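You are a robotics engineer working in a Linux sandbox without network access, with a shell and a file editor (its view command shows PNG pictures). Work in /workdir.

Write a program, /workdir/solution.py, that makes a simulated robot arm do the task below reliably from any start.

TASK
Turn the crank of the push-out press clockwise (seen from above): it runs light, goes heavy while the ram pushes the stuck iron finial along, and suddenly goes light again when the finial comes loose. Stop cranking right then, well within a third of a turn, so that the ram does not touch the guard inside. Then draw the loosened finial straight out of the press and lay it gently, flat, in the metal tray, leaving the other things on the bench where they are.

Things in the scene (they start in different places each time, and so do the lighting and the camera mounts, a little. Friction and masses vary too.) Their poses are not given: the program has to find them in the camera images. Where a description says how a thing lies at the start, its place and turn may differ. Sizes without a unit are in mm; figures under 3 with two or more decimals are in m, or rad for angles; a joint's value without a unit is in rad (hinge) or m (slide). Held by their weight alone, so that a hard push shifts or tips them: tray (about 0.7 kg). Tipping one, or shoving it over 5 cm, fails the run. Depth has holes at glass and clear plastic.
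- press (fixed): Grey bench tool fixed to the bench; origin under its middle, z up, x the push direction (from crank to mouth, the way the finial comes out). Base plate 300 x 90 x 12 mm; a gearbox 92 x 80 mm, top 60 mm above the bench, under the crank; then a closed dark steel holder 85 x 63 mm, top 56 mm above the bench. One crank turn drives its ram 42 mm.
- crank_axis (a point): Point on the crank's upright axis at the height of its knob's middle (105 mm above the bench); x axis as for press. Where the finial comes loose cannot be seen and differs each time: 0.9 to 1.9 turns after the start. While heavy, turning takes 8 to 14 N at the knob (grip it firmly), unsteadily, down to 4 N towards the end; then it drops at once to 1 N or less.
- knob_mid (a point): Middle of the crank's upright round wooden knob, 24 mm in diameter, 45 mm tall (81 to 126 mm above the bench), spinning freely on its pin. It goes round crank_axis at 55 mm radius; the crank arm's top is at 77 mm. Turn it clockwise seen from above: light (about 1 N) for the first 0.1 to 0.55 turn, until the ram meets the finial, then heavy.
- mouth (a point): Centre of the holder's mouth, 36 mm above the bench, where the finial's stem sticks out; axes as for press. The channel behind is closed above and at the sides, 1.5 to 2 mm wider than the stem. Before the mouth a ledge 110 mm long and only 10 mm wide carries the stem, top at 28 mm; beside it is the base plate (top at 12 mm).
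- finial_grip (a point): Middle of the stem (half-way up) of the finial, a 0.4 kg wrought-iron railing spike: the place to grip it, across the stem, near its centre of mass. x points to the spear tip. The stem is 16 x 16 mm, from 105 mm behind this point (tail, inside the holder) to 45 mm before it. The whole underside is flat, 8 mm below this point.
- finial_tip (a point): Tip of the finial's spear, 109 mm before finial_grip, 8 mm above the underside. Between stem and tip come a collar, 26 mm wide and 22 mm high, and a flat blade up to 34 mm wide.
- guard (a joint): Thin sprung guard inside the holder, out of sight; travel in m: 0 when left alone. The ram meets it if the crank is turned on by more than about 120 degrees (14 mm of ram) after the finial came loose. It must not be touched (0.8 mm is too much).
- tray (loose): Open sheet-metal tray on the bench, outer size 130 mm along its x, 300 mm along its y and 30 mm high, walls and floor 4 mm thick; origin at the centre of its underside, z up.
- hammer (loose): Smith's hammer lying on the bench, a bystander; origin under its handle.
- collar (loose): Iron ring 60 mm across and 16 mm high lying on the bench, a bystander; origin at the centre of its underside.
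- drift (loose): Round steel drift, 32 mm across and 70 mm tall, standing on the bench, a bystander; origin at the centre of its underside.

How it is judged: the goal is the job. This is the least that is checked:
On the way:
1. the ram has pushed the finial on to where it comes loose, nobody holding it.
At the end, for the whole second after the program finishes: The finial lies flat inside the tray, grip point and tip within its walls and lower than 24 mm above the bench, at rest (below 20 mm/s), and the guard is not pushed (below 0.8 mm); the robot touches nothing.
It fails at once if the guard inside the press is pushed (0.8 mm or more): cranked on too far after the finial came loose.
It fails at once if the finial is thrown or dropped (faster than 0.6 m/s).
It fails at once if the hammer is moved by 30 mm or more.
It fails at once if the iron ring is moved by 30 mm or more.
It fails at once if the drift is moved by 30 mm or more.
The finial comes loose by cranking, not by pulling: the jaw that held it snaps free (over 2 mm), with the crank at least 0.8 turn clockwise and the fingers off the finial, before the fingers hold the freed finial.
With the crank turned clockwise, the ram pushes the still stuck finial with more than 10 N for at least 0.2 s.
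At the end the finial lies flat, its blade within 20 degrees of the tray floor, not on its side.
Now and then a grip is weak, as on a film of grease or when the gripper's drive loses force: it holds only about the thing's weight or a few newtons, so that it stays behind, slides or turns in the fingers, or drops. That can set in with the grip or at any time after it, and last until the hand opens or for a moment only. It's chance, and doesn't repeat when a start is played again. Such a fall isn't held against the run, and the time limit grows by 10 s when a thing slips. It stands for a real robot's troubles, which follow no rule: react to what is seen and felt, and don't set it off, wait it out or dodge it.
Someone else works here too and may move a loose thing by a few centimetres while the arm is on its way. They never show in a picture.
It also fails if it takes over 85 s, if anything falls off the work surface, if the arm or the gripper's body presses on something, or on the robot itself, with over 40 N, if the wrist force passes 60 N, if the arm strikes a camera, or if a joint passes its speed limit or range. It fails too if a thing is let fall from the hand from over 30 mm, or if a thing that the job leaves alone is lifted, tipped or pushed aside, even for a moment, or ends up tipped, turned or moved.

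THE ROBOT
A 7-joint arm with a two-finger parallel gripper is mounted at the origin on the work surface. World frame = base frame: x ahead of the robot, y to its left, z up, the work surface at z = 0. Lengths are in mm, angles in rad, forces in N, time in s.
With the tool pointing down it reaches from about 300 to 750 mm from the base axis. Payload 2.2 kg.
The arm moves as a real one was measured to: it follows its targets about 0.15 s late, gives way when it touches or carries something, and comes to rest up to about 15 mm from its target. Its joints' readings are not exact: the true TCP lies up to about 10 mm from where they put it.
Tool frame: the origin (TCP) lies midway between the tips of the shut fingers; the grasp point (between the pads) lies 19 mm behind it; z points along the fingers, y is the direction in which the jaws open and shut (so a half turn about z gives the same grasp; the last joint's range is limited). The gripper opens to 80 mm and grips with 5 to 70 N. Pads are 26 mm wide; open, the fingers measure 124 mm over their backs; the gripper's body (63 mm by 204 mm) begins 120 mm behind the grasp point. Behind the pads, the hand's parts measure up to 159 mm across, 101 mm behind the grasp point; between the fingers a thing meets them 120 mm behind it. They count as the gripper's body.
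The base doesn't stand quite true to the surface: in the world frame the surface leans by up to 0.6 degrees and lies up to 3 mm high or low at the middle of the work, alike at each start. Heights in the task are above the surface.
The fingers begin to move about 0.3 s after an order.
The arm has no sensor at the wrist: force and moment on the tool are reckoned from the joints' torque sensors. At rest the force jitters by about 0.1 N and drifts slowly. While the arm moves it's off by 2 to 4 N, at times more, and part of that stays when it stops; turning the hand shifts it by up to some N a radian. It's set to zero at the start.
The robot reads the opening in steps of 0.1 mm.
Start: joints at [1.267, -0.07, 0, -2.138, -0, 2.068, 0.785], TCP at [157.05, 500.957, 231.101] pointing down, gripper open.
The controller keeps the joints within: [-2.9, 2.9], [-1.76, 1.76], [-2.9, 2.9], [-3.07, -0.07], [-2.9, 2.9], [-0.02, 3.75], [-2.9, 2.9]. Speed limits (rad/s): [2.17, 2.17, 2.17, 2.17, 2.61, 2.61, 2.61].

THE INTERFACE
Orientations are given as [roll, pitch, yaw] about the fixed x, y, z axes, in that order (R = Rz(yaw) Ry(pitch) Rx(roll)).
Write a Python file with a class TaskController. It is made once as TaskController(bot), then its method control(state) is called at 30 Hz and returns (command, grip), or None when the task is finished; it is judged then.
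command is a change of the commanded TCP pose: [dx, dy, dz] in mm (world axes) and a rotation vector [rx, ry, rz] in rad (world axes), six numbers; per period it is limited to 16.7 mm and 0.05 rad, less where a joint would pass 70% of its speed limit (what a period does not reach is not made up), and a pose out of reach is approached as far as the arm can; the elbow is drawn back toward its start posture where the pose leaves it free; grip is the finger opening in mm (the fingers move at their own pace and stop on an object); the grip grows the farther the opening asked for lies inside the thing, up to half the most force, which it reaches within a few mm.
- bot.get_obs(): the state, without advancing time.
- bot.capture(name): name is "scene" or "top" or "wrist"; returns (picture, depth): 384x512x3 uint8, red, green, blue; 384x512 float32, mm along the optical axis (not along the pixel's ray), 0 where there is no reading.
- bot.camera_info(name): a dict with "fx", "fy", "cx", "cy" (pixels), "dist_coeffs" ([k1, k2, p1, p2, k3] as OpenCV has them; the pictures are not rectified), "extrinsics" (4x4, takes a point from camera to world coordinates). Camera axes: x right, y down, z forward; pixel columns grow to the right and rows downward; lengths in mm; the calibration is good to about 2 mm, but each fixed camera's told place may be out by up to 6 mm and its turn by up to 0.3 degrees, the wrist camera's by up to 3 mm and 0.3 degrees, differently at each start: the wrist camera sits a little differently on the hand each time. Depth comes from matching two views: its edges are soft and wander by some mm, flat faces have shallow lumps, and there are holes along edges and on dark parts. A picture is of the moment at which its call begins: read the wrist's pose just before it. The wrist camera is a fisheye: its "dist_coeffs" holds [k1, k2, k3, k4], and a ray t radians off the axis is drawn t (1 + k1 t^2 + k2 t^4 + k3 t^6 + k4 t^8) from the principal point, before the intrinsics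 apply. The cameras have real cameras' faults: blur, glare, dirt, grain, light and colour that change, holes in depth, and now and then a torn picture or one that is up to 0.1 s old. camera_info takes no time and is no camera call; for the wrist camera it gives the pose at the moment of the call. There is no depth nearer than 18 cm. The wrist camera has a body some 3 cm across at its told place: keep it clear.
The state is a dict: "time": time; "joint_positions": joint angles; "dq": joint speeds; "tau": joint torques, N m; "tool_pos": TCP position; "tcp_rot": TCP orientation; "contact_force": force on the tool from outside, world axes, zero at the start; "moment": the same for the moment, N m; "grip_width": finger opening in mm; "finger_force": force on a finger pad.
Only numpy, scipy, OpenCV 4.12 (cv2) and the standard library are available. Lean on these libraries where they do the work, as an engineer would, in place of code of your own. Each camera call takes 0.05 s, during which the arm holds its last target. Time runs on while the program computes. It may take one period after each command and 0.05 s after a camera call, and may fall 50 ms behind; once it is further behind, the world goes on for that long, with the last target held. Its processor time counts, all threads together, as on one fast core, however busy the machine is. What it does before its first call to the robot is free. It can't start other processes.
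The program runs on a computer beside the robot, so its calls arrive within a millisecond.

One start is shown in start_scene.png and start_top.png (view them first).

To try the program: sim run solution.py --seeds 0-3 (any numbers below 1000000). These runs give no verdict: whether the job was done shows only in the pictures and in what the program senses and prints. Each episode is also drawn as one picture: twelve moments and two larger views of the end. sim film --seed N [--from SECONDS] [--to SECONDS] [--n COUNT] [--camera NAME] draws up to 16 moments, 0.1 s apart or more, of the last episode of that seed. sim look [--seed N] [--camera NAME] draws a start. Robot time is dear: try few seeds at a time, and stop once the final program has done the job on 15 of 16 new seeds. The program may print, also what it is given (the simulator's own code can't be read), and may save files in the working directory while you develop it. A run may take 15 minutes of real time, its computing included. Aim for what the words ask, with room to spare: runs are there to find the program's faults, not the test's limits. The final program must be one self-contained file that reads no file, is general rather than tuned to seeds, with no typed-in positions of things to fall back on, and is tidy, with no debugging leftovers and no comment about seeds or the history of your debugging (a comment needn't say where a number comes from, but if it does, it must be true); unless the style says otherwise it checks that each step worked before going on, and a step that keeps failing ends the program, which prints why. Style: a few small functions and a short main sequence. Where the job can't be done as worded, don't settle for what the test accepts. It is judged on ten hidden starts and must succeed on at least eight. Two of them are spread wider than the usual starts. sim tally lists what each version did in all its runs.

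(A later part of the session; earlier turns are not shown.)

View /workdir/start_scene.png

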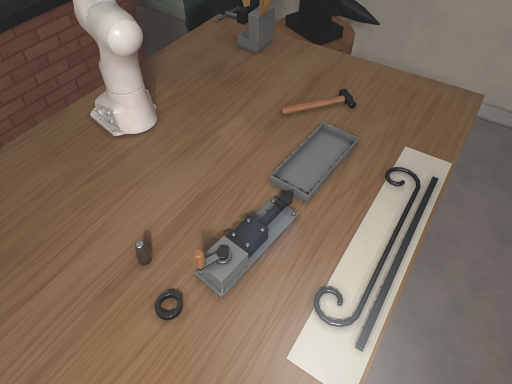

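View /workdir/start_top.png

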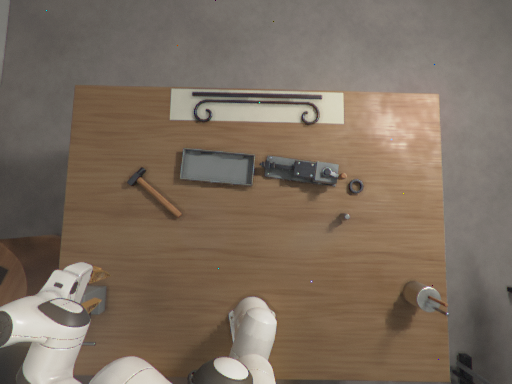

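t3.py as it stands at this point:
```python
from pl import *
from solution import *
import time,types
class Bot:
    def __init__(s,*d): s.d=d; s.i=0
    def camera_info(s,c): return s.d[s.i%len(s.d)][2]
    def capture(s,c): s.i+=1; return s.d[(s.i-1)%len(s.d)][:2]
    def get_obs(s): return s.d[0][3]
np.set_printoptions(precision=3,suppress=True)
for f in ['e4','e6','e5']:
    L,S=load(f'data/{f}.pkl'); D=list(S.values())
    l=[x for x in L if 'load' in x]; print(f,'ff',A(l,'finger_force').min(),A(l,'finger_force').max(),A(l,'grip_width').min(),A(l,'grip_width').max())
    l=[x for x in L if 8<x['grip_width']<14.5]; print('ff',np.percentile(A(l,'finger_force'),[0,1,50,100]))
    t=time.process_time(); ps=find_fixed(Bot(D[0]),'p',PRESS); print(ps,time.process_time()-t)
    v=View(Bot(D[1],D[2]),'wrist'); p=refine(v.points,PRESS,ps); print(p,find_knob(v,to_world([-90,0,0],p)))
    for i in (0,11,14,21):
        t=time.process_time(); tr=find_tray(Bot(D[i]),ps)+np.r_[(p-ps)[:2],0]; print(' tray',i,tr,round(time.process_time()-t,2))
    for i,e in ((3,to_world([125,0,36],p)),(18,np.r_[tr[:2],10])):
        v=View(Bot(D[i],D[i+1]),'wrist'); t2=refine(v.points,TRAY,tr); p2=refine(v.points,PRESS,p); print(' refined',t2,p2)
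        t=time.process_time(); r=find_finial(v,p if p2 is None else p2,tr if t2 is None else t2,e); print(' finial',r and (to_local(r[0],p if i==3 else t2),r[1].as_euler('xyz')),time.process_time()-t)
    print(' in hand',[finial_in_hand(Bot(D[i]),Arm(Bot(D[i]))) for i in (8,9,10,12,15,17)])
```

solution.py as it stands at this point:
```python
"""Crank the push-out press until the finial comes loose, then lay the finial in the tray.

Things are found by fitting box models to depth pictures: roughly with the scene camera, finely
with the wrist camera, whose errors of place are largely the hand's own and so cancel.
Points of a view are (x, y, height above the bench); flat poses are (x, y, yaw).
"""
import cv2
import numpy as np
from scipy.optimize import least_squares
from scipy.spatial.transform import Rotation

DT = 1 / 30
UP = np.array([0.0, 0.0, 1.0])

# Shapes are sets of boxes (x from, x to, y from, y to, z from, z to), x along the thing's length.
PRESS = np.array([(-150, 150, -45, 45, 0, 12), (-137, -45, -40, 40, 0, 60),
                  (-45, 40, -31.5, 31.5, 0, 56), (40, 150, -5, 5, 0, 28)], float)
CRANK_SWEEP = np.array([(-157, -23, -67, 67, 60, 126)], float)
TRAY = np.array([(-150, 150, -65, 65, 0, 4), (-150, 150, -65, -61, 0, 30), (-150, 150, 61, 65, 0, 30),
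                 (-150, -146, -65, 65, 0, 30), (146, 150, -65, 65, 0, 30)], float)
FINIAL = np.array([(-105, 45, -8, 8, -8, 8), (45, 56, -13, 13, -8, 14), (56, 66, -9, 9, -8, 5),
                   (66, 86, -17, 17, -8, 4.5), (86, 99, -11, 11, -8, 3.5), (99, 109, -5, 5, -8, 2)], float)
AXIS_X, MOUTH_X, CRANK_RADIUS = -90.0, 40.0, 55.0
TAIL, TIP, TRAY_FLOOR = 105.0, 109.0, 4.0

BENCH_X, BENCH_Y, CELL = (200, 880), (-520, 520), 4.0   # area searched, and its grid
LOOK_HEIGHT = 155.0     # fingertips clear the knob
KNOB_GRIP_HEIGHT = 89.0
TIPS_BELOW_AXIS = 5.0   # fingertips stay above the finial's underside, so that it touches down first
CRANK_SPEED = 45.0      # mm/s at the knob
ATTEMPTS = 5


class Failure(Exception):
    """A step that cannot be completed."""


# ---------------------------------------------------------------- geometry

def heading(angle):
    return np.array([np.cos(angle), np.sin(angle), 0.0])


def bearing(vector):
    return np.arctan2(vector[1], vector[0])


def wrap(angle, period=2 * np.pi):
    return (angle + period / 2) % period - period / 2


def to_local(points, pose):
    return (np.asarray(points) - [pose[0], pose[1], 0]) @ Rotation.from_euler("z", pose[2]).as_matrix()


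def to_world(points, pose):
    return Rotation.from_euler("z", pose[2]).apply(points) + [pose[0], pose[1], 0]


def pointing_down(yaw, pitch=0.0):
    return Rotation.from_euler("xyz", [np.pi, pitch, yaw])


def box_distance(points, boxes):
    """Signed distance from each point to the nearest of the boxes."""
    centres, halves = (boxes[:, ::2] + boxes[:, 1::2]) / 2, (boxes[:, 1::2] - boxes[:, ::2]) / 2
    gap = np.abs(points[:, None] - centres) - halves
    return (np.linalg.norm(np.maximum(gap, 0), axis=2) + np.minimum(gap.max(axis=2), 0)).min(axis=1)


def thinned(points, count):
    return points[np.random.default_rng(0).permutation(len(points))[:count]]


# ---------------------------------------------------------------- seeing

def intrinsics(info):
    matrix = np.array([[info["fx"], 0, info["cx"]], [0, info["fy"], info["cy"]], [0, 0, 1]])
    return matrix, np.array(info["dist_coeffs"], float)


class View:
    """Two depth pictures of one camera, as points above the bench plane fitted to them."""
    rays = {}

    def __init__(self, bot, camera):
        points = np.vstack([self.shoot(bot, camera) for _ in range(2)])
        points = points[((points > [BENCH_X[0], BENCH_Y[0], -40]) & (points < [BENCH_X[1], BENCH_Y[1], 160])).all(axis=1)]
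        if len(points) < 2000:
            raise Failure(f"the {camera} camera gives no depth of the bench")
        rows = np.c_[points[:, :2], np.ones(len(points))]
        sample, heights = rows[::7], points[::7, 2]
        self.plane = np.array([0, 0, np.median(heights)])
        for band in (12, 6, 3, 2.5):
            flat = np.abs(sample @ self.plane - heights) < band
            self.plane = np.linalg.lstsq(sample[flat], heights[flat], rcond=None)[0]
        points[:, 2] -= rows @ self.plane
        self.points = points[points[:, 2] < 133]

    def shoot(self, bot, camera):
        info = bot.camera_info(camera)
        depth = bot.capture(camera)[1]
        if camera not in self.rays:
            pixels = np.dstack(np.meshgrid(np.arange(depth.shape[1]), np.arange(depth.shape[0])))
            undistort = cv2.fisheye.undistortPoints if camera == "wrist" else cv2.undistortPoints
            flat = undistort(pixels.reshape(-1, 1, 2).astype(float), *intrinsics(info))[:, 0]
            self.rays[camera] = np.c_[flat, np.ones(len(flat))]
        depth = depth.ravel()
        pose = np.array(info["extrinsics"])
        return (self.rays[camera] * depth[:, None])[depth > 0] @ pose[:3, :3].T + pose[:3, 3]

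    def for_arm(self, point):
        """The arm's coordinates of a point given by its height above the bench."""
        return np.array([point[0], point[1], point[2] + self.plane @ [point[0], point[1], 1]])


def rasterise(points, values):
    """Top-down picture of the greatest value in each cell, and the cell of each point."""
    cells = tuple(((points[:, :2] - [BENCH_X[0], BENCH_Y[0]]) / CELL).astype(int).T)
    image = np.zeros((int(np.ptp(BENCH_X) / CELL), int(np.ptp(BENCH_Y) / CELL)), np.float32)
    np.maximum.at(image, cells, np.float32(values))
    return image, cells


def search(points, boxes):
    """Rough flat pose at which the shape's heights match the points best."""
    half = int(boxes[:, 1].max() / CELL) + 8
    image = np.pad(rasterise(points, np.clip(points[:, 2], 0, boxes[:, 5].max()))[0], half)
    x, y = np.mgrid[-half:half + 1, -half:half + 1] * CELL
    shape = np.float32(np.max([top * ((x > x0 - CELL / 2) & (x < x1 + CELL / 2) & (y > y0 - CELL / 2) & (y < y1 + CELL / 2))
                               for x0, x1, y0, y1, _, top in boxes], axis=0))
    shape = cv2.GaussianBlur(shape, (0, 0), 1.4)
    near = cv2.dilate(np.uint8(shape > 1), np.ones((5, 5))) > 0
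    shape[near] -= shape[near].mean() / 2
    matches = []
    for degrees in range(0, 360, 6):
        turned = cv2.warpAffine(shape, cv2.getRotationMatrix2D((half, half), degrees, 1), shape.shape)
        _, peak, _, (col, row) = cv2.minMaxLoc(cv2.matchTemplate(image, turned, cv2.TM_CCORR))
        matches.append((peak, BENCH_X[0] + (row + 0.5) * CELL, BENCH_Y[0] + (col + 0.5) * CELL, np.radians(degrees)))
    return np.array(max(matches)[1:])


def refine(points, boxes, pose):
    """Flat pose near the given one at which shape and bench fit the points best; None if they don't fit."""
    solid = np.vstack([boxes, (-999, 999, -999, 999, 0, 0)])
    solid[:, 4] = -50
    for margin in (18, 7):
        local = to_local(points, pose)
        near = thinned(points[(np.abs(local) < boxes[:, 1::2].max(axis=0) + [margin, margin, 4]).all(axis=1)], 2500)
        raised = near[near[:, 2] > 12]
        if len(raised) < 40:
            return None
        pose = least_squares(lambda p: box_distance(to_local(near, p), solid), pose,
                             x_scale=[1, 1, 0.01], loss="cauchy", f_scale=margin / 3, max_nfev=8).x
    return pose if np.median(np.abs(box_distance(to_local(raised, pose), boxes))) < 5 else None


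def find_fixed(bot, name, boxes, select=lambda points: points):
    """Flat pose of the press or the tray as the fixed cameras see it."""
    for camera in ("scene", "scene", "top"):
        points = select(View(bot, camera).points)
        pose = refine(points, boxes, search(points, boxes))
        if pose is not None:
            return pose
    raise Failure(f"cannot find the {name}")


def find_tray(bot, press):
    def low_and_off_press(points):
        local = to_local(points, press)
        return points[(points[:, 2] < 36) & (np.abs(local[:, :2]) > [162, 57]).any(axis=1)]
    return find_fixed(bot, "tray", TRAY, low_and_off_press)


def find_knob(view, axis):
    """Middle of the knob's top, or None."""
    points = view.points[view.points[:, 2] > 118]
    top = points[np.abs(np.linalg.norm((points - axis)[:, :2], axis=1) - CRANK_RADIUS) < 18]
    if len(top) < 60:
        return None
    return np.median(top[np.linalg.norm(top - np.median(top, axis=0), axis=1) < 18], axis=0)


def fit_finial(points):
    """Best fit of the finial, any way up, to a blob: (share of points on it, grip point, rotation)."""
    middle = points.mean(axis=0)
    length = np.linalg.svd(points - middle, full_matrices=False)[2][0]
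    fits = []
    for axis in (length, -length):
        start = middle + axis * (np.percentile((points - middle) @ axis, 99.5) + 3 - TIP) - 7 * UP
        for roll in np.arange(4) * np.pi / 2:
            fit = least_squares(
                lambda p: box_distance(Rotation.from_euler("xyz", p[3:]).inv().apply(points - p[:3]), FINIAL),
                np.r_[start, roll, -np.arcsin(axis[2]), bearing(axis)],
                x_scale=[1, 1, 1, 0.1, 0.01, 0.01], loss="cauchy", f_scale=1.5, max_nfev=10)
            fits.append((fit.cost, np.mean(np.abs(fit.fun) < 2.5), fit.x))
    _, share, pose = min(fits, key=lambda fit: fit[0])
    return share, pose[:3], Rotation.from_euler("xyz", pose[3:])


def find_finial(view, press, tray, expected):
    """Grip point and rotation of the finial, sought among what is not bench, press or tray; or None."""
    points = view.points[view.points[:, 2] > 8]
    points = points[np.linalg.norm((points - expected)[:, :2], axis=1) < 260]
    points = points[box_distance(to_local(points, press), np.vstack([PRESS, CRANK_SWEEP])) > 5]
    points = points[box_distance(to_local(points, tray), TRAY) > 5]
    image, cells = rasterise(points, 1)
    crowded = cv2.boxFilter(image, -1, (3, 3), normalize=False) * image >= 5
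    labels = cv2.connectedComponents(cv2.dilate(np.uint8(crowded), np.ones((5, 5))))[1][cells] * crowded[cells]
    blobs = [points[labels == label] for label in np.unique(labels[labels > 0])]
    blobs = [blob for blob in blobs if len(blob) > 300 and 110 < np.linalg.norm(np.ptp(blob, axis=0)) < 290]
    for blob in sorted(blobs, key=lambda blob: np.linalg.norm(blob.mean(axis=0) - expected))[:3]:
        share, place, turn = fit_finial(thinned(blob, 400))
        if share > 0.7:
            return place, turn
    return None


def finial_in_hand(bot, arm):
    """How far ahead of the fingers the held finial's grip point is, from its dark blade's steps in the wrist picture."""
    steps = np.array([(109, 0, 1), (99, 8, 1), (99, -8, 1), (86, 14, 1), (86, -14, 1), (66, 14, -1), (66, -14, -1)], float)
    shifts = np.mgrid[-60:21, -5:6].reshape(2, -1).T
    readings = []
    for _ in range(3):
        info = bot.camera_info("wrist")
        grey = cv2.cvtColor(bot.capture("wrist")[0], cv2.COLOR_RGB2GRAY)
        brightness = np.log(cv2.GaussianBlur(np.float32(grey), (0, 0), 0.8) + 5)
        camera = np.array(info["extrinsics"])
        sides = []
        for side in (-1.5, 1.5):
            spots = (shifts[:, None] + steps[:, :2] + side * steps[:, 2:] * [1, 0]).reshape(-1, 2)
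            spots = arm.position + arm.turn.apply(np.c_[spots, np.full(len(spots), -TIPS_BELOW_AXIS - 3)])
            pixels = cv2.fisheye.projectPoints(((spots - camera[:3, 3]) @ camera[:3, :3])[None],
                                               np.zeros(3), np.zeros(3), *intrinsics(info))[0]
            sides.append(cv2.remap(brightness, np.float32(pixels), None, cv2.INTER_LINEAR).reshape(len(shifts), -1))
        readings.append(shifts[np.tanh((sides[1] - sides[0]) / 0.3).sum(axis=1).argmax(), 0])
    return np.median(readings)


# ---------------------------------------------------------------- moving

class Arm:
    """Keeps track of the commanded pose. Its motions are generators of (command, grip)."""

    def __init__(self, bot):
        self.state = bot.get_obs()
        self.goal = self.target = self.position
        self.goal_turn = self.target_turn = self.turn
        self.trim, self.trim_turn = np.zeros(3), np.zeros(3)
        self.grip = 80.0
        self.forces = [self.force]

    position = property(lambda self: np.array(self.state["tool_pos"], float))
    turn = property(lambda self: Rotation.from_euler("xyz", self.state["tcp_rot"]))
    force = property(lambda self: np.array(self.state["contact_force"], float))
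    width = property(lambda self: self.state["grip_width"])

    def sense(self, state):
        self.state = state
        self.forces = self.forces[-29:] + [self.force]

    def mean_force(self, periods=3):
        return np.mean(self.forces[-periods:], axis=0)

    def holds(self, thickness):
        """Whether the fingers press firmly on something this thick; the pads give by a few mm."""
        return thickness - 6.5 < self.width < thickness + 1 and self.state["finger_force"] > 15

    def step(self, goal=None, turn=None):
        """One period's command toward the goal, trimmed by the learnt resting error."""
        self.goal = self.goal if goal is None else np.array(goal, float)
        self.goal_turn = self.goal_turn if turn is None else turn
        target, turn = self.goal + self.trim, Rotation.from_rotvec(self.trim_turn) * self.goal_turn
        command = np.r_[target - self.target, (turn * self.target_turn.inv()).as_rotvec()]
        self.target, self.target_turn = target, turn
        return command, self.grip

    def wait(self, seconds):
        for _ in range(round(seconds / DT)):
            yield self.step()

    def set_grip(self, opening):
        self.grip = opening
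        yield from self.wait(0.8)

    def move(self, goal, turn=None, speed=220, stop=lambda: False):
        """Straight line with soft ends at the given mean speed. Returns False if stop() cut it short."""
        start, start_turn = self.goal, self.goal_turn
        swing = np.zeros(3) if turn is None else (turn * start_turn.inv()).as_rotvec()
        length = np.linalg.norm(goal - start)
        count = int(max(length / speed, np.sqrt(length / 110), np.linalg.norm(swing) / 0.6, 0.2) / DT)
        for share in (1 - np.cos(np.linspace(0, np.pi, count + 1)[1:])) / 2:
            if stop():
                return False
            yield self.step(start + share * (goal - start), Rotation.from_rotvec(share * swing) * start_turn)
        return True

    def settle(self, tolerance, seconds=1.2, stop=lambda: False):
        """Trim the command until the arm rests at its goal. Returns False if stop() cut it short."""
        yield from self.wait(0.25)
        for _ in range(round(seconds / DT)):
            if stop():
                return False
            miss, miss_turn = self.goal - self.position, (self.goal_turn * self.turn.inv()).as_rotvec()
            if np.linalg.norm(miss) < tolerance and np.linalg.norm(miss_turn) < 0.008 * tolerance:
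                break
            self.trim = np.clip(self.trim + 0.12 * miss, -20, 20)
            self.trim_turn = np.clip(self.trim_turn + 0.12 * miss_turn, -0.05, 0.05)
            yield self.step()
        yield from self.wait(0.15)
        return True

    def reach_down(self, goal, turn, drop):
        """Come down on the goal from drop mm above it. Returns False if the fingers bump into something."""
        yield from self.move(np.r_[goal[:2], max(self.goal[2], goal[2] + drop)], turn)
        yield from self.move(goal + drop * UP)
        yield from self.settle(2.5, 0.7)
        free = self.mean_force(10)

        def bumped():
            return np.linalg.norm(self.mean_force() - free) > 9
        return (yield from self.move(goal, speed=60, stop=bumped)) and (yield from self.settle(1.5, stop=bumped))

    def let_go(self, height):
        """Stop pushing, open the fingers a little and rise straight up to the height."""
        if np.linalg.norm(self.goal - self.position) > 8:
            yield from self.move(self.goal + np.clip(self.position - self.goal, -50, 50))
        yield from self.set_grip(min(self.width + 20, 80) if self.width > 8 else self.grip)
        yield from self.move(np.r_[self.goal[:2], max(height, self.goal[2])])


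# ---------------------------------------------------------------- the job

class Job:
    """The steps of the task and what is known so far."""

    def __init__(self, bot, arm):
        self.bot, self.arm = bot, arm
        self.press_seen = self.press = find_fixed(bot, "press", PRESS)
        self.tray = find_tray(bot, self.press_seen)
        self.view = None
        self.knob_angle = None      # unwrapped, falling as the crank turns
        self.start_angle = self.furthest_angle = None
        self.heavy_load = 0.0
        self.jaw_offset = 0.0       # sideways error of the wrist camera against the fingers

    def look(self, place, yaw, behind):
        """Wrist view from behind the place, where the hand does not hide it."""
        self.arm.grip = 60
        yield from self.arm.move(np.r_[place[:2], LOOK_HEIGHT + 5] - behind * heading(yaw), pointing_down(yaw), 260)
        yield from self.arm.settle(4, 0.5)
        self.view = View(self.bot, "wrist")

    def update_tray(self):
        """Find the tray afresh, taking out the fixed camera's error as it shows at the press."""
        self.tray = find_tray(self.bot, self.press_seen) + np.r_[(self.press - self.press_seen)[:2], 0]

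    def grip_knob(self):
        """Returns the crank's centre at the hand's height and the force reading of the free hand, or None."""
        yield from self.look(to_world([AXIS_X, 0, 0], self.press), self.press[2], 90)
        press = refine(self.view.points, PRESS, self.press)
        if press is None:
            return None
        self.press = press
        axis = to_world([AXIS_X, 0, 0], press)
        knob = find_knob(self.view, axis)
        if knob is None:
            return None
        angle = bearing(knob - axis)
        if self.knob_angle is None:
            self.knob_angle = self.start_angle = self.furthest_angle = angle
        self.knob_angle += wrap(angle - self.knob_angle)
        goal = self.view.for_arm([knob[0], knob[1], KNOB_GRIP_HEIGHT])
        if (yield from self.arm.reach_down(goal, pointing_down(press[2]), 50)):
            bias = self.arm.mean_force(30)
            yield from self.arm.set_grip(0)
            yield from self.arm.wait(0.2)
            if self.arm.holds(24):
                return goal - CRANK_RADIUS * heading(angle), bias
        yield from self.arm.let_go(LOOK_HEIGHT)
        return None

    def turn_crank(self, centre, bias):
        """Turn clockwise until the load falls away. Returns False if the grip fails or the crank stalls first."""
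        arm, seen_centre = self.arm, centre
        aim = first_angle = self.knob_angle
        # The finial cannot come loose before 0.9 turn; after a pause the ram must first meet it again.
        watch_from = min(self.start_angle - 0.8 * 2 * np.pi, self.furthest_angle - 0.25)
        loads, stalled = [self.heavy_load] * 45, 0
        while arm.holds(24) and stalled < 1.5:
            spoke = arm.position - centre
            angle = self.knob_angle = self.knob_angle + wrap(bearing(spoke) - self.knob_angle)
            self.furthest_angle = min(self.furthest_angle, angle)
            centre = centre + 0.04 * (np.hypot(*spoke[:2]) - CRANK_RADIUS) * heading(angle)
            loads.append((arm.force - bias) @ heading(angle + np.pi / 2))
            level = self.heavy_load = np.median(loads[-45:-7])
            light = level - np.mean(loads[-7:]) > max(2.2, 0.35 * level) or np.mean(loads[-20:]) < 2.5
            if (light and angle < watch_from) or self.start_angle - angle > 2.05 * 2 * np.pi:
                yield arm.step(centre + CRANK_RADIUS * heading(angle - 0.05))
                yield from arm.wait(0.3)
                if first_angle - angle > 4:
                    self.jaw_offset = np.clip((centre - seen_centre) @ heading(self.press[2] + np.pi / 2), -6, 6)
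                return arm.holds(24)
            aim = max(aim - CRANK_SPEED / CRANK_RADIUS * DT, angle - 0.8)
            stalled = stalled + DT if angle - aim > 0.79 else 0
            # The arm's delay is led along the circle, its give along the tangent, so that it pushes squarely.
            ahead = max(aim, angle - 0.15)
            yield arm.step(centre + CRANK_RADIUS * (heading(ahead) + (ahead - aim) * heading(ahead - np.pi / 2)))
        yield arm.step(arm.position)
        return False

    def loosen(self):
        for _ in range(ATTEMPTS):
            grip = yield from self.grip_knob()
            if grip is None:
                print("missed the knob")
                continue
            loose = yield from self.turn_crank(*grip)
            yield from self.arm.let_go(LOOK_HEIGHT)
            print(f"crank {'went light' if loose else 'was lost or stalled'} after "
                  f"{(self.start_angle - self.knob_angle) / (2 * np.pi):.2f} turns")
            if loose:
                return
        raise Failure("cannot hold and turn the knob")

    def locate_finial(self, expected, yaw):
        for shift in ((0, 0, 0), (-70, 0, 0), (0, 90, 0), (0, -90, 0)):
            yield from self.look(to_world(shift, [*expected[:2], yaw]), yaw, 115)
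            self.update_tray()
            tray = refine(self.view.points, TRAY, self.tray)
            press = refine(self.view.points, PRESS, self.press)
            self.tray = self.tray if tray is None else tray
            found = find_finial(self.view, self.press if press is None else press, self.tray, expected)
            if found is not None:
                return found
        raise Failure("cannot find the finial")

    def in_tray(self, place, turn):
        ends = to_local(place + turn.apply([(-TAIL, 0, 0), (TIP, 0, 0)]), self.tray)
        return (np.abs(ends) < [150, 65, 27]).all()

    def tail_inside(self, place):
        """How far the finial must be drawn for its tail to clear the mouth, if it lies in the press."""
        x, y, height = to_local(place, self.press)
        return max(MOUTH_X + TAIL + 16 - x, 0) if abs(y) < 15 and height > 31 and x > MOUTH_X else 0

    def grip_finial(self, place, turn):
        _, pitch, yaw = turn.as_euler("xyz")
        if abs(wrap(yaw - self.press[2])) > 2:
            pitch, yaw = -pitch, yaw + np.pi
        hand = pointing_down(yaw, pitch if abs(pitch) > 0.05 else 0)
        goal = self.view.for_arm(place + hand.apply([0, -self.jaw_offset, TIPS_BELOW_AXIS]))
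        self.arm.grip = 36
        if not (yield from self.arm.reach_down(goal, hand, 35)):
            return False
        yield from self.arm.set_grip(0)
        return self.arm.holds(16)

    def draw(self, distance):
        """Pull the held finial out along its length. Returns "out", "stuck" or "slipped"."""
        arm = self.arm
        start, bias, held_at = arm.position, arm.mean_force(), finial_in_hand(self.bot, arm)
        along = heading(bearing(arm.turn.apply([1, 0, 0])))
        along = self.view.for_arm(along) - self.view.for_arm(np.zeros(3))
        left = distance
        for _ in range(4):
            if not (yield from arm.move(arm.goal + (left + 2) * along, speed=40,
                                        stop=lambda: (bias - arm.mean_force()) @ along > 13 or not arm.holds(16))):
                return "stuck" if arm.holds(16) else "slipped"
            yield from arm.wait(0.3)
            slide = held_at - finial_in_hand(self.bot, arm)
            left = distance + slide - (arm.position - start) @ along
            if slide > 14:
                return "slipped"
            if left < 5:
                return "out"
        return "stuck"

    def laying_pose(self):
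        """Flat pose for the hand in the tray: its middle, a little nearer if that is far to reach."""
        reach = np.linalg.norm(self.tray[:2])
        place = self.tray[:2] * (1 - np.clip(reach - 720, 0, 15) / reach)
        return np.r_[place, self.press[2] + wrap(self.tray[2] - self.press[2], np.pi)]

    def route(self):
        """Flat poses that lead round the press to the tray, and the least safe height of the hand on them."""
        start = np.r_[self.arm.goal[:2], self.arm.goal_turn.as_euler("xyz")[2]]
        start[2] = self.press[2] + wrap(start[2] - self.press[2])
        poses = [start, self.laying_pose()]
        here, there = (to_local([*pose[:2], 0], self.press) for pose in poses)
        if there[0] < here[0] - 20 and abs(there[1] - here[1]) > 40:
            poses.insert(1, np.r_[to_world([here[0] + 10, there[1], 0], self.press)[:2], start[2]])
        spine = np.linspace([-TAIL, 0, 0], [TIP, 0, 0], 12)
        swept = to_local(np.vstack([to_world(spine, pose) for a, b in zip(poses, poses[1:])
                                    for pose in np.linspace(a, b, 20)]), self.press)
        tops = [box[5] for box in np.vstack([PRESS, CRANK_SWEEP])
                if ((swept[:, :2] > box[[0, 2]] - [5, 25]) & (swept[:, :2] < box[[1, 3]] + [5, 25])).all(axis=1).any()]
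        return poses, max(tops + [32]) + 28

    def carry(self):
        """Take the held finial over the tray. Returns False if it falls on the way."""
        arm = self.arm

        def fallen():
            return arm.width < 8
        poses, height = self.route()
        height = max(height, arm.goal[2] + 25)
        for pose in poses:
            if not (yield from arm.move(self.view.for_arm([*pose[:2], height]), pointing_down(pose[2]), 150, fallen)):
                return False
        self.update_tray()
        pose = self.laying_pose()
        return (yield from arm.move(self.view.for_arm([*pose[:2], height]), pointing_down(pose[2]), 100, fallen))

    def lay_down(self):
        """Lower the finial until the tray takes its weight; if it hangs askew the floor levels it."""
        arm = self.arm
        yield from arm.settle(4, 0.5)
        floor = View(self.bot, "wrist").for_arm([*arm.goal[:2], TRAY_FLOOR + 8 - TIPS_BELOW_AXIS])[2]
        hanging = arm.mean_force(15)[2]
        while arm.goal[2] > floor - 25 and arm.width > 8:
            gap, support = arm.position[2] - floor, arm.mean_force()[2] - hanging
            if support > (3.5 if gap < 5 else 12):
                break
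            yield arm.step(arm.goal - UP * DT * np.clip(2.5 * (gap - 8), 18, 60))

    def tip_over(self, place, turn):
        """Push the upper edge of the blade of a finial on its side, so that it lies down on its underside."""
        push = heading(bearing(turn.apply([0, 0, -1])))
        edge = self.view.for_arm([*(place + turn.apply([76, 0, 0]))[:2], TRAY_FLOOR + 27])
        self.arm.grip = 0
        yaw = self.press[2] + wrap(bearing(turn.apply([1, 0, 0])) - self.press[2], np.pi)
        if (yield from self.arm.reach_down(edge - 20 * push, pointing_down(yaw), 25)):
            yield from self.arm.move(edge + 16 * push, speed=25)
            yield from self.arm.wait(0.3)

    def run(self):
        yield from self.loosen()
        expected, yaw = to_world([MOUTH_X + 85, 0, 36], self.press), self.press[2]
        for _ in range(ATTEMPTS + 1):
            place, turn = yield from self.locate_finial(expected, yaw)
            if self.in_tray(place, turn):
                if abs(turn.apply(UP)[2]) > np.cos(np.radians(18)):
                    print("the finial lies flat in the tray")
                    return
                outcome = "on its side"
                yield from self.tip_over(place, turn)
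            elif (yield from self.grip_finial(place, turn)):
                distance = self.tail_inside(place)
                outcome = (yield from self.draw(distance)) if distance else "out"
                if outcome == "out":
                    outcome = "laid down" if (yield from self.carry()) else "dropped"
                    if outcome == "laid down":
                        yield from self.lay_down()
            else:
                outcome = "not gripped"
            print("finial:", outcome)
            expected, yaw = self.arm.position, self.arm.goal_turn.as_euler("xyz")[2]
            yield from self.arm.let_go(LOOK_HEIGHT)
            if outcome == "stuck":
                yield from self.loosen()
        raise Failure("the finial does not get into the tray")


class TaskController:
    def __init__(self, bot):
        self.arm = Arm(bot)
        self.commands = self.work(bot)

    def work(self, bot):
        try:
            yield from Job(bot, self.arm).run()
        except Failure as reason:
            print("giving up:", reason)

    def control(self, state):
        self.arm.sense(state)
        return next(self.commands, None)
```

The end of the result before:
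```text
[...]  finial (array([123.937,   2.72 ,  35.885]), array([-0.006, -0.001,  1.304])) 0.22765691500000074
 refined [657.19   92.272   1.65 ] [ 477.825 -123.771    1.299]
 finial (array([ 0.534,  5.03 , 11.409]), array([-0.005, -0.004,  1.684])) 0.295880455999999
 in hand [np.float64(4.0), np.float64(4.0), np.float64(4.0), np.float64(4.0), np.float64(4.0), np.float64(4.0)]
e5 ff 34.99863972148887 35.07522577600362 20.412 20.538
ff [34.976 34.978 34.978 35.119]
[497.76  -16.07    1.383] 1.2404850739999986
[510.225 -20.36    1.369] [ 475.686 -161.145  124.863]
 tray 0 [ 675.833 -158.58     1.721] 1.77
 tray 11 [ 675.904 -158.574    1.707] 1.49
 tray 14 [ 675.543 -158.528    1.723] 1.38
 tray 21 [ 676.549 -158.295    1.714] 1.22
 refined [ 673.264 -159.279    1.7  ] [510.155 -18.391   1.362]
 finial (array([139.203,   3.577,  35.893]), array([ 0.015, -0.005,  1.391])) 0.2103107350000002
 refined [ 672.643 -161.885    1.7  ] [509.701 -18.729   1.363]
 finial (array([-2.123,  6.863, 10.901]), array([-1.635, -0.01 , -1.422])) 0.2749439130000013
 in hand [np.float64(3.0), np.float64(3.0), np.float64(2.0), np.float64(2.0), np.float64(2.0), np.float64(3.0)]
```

```bash
cd /workdir; cat > t4.py <<'E'
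exec(open('t3.py').read().split("for f in")[0])
import solution, cProfile
def col(z,lo,hi): return cv2.applyColorMap(np.clip((z[:,None]-lo)/(hi-lo)*255,0,255).astype(np.uint8),cv2.COLORMAP_TURBO)[:,0]
out=[]
for f,p,tr in [('e4',[529,-117,1.5],[672.8,79.6,1.587]),('e6',[475,-127,1.285],[657,92,1.65]),('e5',[510,-20,1.369],[672.6,-161.9,1.7])]:
    L,S=load(f'data/{f}.pkl'); D=list(S.values())
    v=View(Bot(D[18],D[19]),'wrist'); B=[]
    solution.fit_finial=lambda b:(B.append(b),(0,0,0))[1]
    find_finial(v,p,tr,np.r_[tr[:2],10])
    Q=to_local(v.points,tr); Q=Q[(abs(Q[:,1])<70)&(abs(Q[:,0])<160)]
    img=np.zeros((420,1900,3),np.uint8)
    for o,Q in ((0,Q),(950,to_local(B[0],tr))):
      cc=col(Q[:,2],0,32)
      for j in np.argsort(Q[:,2]): cv2.circle(img,(o+int((Q[j,0]+155)*3),int(210-Q[j,1]*3)),2,cc[j].tolist(),-1)
    out.append(img)
cv2.imwrite('m.png',np.vstack(out))
cProfile.run('find_tray(Bot(D[0]),p)',sort='tottime')
E
python3 t4.py | head -16
```

View /workdir/m.png

```text
         8313 function calls (8249 primitive calls) in 0.604 seconds

   Ordered by: internal time

   ncalls  tottime  percall  cumtime  percall filename:lineno(function)
       60    0.133    0.002    0.133    0.002 {matchTemplate}
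        2    0.125    0.062    0.125    0.062 shape_base.py:220(vstack)
      353    0.116    0.000    0.116    0.000 {method 'reduce' of 'numpy.ufunc' objects}
       65    0.036    0.001    0.143    0.002 solution.py:64(box_distance)
        1    0.029    0.029    0.221    0.221 solution.py:86(__init__)
        2    0.025    0.013    0.052    0.026 solution.py:100(shoot)
        1    0.020    0.020    0.020    0.020 {undistortPoints}
       68    0.020    0.000    0.021    0.000 solution.py:52(to_local)
        1    0.008    0.008    0.017    0.017 solution.py:169(low_and_off_press)
       60    0.008    0.000    0.008    0.000 {warpAffine}
        1    0.007    0.007    0.007    0.007 {method 'at' of 'numpy.ufunc' objects}
```

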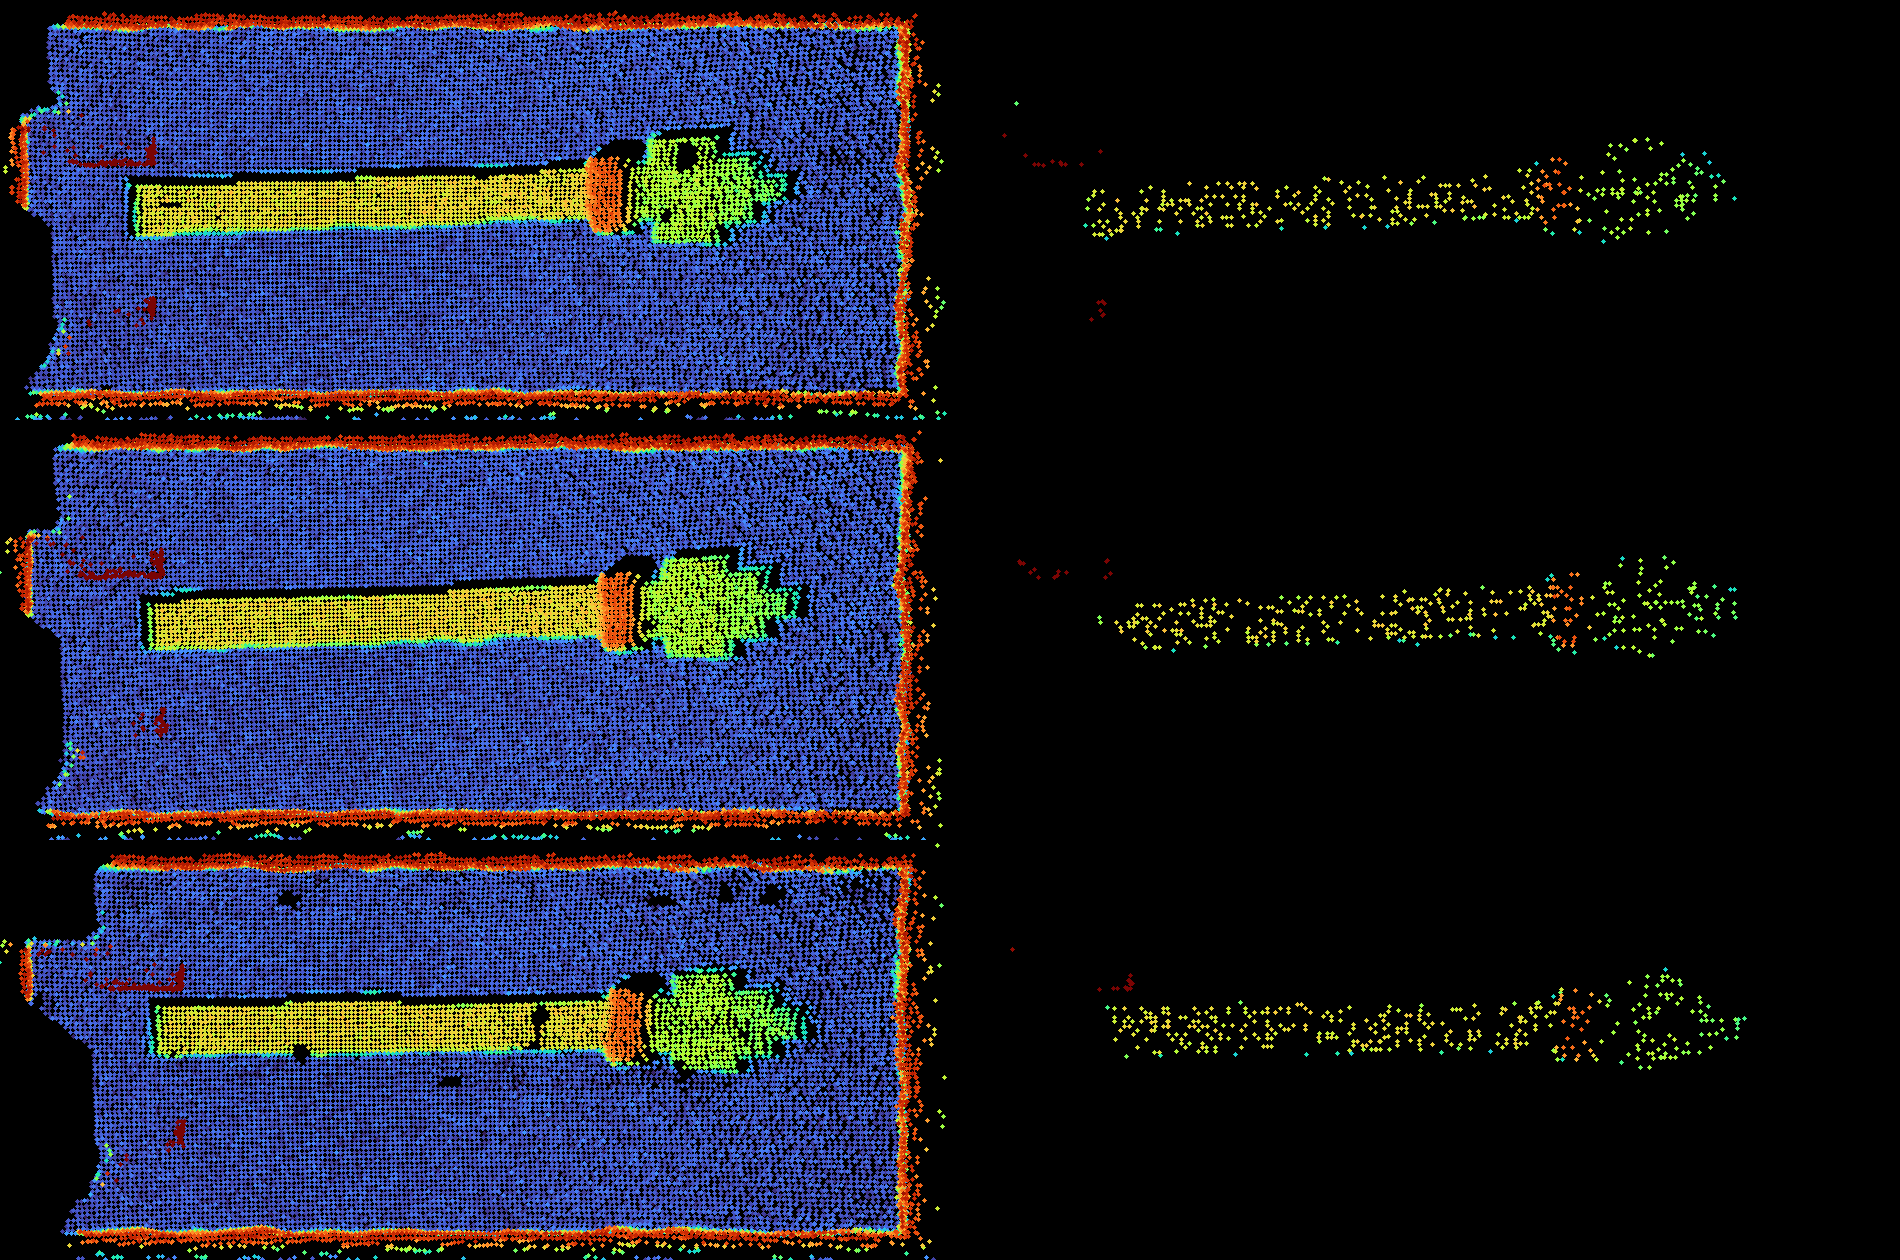

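```bash
cd /workdir; python3 - <<'E'
s=open('solution.py').read()
s=s.replace('''    middle = points.mean(axis=0)
    length = np.linalg.svd(points - middle, full_matrices=False)[2][0]
    fits = []
    for axis in (length, -length):
        start = middle + axis * (np.percentile((points - middle) @ axis, 99.5) + 3 - TIP) - 7 * UP
''','''    length, middle = np.split(cv2.fitLine(np.float32(points), cv2.DIST_L1, 0, 0.01, 0.01).ravel().astype(float), 2)
    core = points[np.linalg.norm(np.cross(points - middle, length), axis=1) < 12] - middle
    fits = []
    for axis in (length, -length):
        start = middle + axis * (np.percentile(core @ axis, 99.5) + 3 - TIP) - 7 * UP
''')
s=s.replace("np.r_[start, roll, -np.arcsin(axis[2]), bearing(axis)]","np.r_[start, roll, np.arctan2(-axis[2], np.hypot(*axis[:2])), bearing(axis)]")
s=s.replace("points = view.points[view.points[:, 2] > 8]","points = view.points[(view.points[:, 2] > 8) & (view.points[:, 2] < 100)]")
s=s.replace("def search(points, boxes):","def search(points, boxes, degrees_apart):").replace("for degrees in range(0, 360, 6)","for degrees in range(0, degrees_apart, 6)")
s=s.replace("degrees_apart","symmetry").replace('''heights match the points best."""''','''heights match the points best; it repeats every symmetry degrees."""''')
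s=s.replace("def find_fixed(bot, name, boxes, select","def find_fixed(bot, name, boxes, symmetry, select").replace("search(points, boxes))","search(points, boxes, symmetry))")
s=s.replace('"tray", TRAY, low','"tray", TRAY, 180, low').replace('"press", PRESS)','"press", PRESS, 360)')
s=s.replace('''        self.arm = Arm(bot)
        self.commands''','''        cv2.setNumThreads(1)
        self.arm = Arm(bot)
        self.commands''')
s=s.replace('''    gap = np.abs(points[:, None] - centres) - halves
    return (np.linalg.norm(np.maximum(gap, 0), axis=2) + np.minimum(gap.max(axis=2), 0)).min(axis=1)
''','''    gap = np.abs(np.ascontiguousarray(points.T)[:, None] - centres.T[..., None]) - halves.T[..., None]
    return (np.linalg.norm(np.maximum(gap, 0), axis=0) + np.minimum(gap.max(axis=0), 0)).min(axis=0)
''')
open('solution.py','w').write(s)
E
sed -i "s/'p',PRESS)/'p',PRESS,360)/" t3.py; OPENBLAS_NUM_THREADS=1 python3 t3.py | grep -E "finial|tray 0"
cat solution.py harness.py > dev.py; sim run dev.py --seeds 6-9
```

```text
 tray 0 [681.191  54.489   1.594] 0.29
 finial (array([113.566,   3.807,  35.912]), array([-0.021, -0.003,  1.527])) 0.22616157800000014
 finial (array([-2.966,  3.776, 11.338]), array([ 0.006, -0.005,  1.624])) 0.23751828400000008
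 tray 0 [653.311  88.14    1.661] 0.29
 finial (array([123.937,   2.72 ,  35.885]), array([-0.006, -0.001,  1.304])) 0.17069536500000027
 finial (array([ 0.491,  5.317, 11.426]), array([-0.001, -0.004,  1.685])) 0.14920886099999997
 tray 0 [ 675.833 -158.58     1.721] 0.22
 finial (array([139.203,   3.577,  35.893]), array([ 0.015, -0.005,  1.391])) 0.15216327599999957
 finial (array([ 2.931,  7.767, 11.308]), array([ 0.012, -0.003,  1.706])) 0.14531766800000057
seed 6: ran (38.69 s, 0.66 s of it while the program computed)
  peaks (forces smoothed over 0.04 s; joint_speed as a share of its limit): {'wrist_N': 14.13, 'joint_speed': 0.41}
  printed:
    data/e8.pkl
    crank went light after 1.06 turns
    finial: laid down
    the finial lies flat in the tray
seed 7: ran (41.08 s, 0.78 s of it while the program computed)
  peaks (forces smoothed over 0.04 s; joint_speed as a share of its limit): {'wrist_N': 15.16, 'joint_speed': 0.46}
  printed:
    data/e10.pkl
    crank went light after 1.28 turns
    finial: laid down
    the finial lies flat in the tray
seed 8: ran (42.02 s, 0.78 s of it while the program computed)
  peaks (forces smoothed over 0.04 s; joint_speed as a share of its limit): {'wrist_N': 13.12, 'joint_speed': 0.46}; upsets: ['tray was moved 16 mm at 13.9 s']
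  printed:
    data/e7.pkl
    crank went light after 1.44 turns
    finial: laid down
    the finial lies flat in the tray
seed 9: ran (45.83 s, 0.41 s of it while the program computed)
  peaks (forces smoothed over 0.04 s; joint_speed as a share of its limit): {'wrist_N': 15.49, 'joint_speed': 0.41}; upsets: ['tray was moved 22 mm at 35.9 s']
  printed:
    data/e9.pkl
    crank went light after 1.45 turns
    finial: laid down
    the finial lies flat in the tray
seed 6 drawn, picture: /workdir/pics/film_11_6.png
seed 7 drawn, picture: /workdir/pics/film_11_7.png
seed 8 drawn, picture: /workdir/pics/film_11_8.png
seed 9 drawn, picture: /workdir/pics/film_11_9.png
4 run
```

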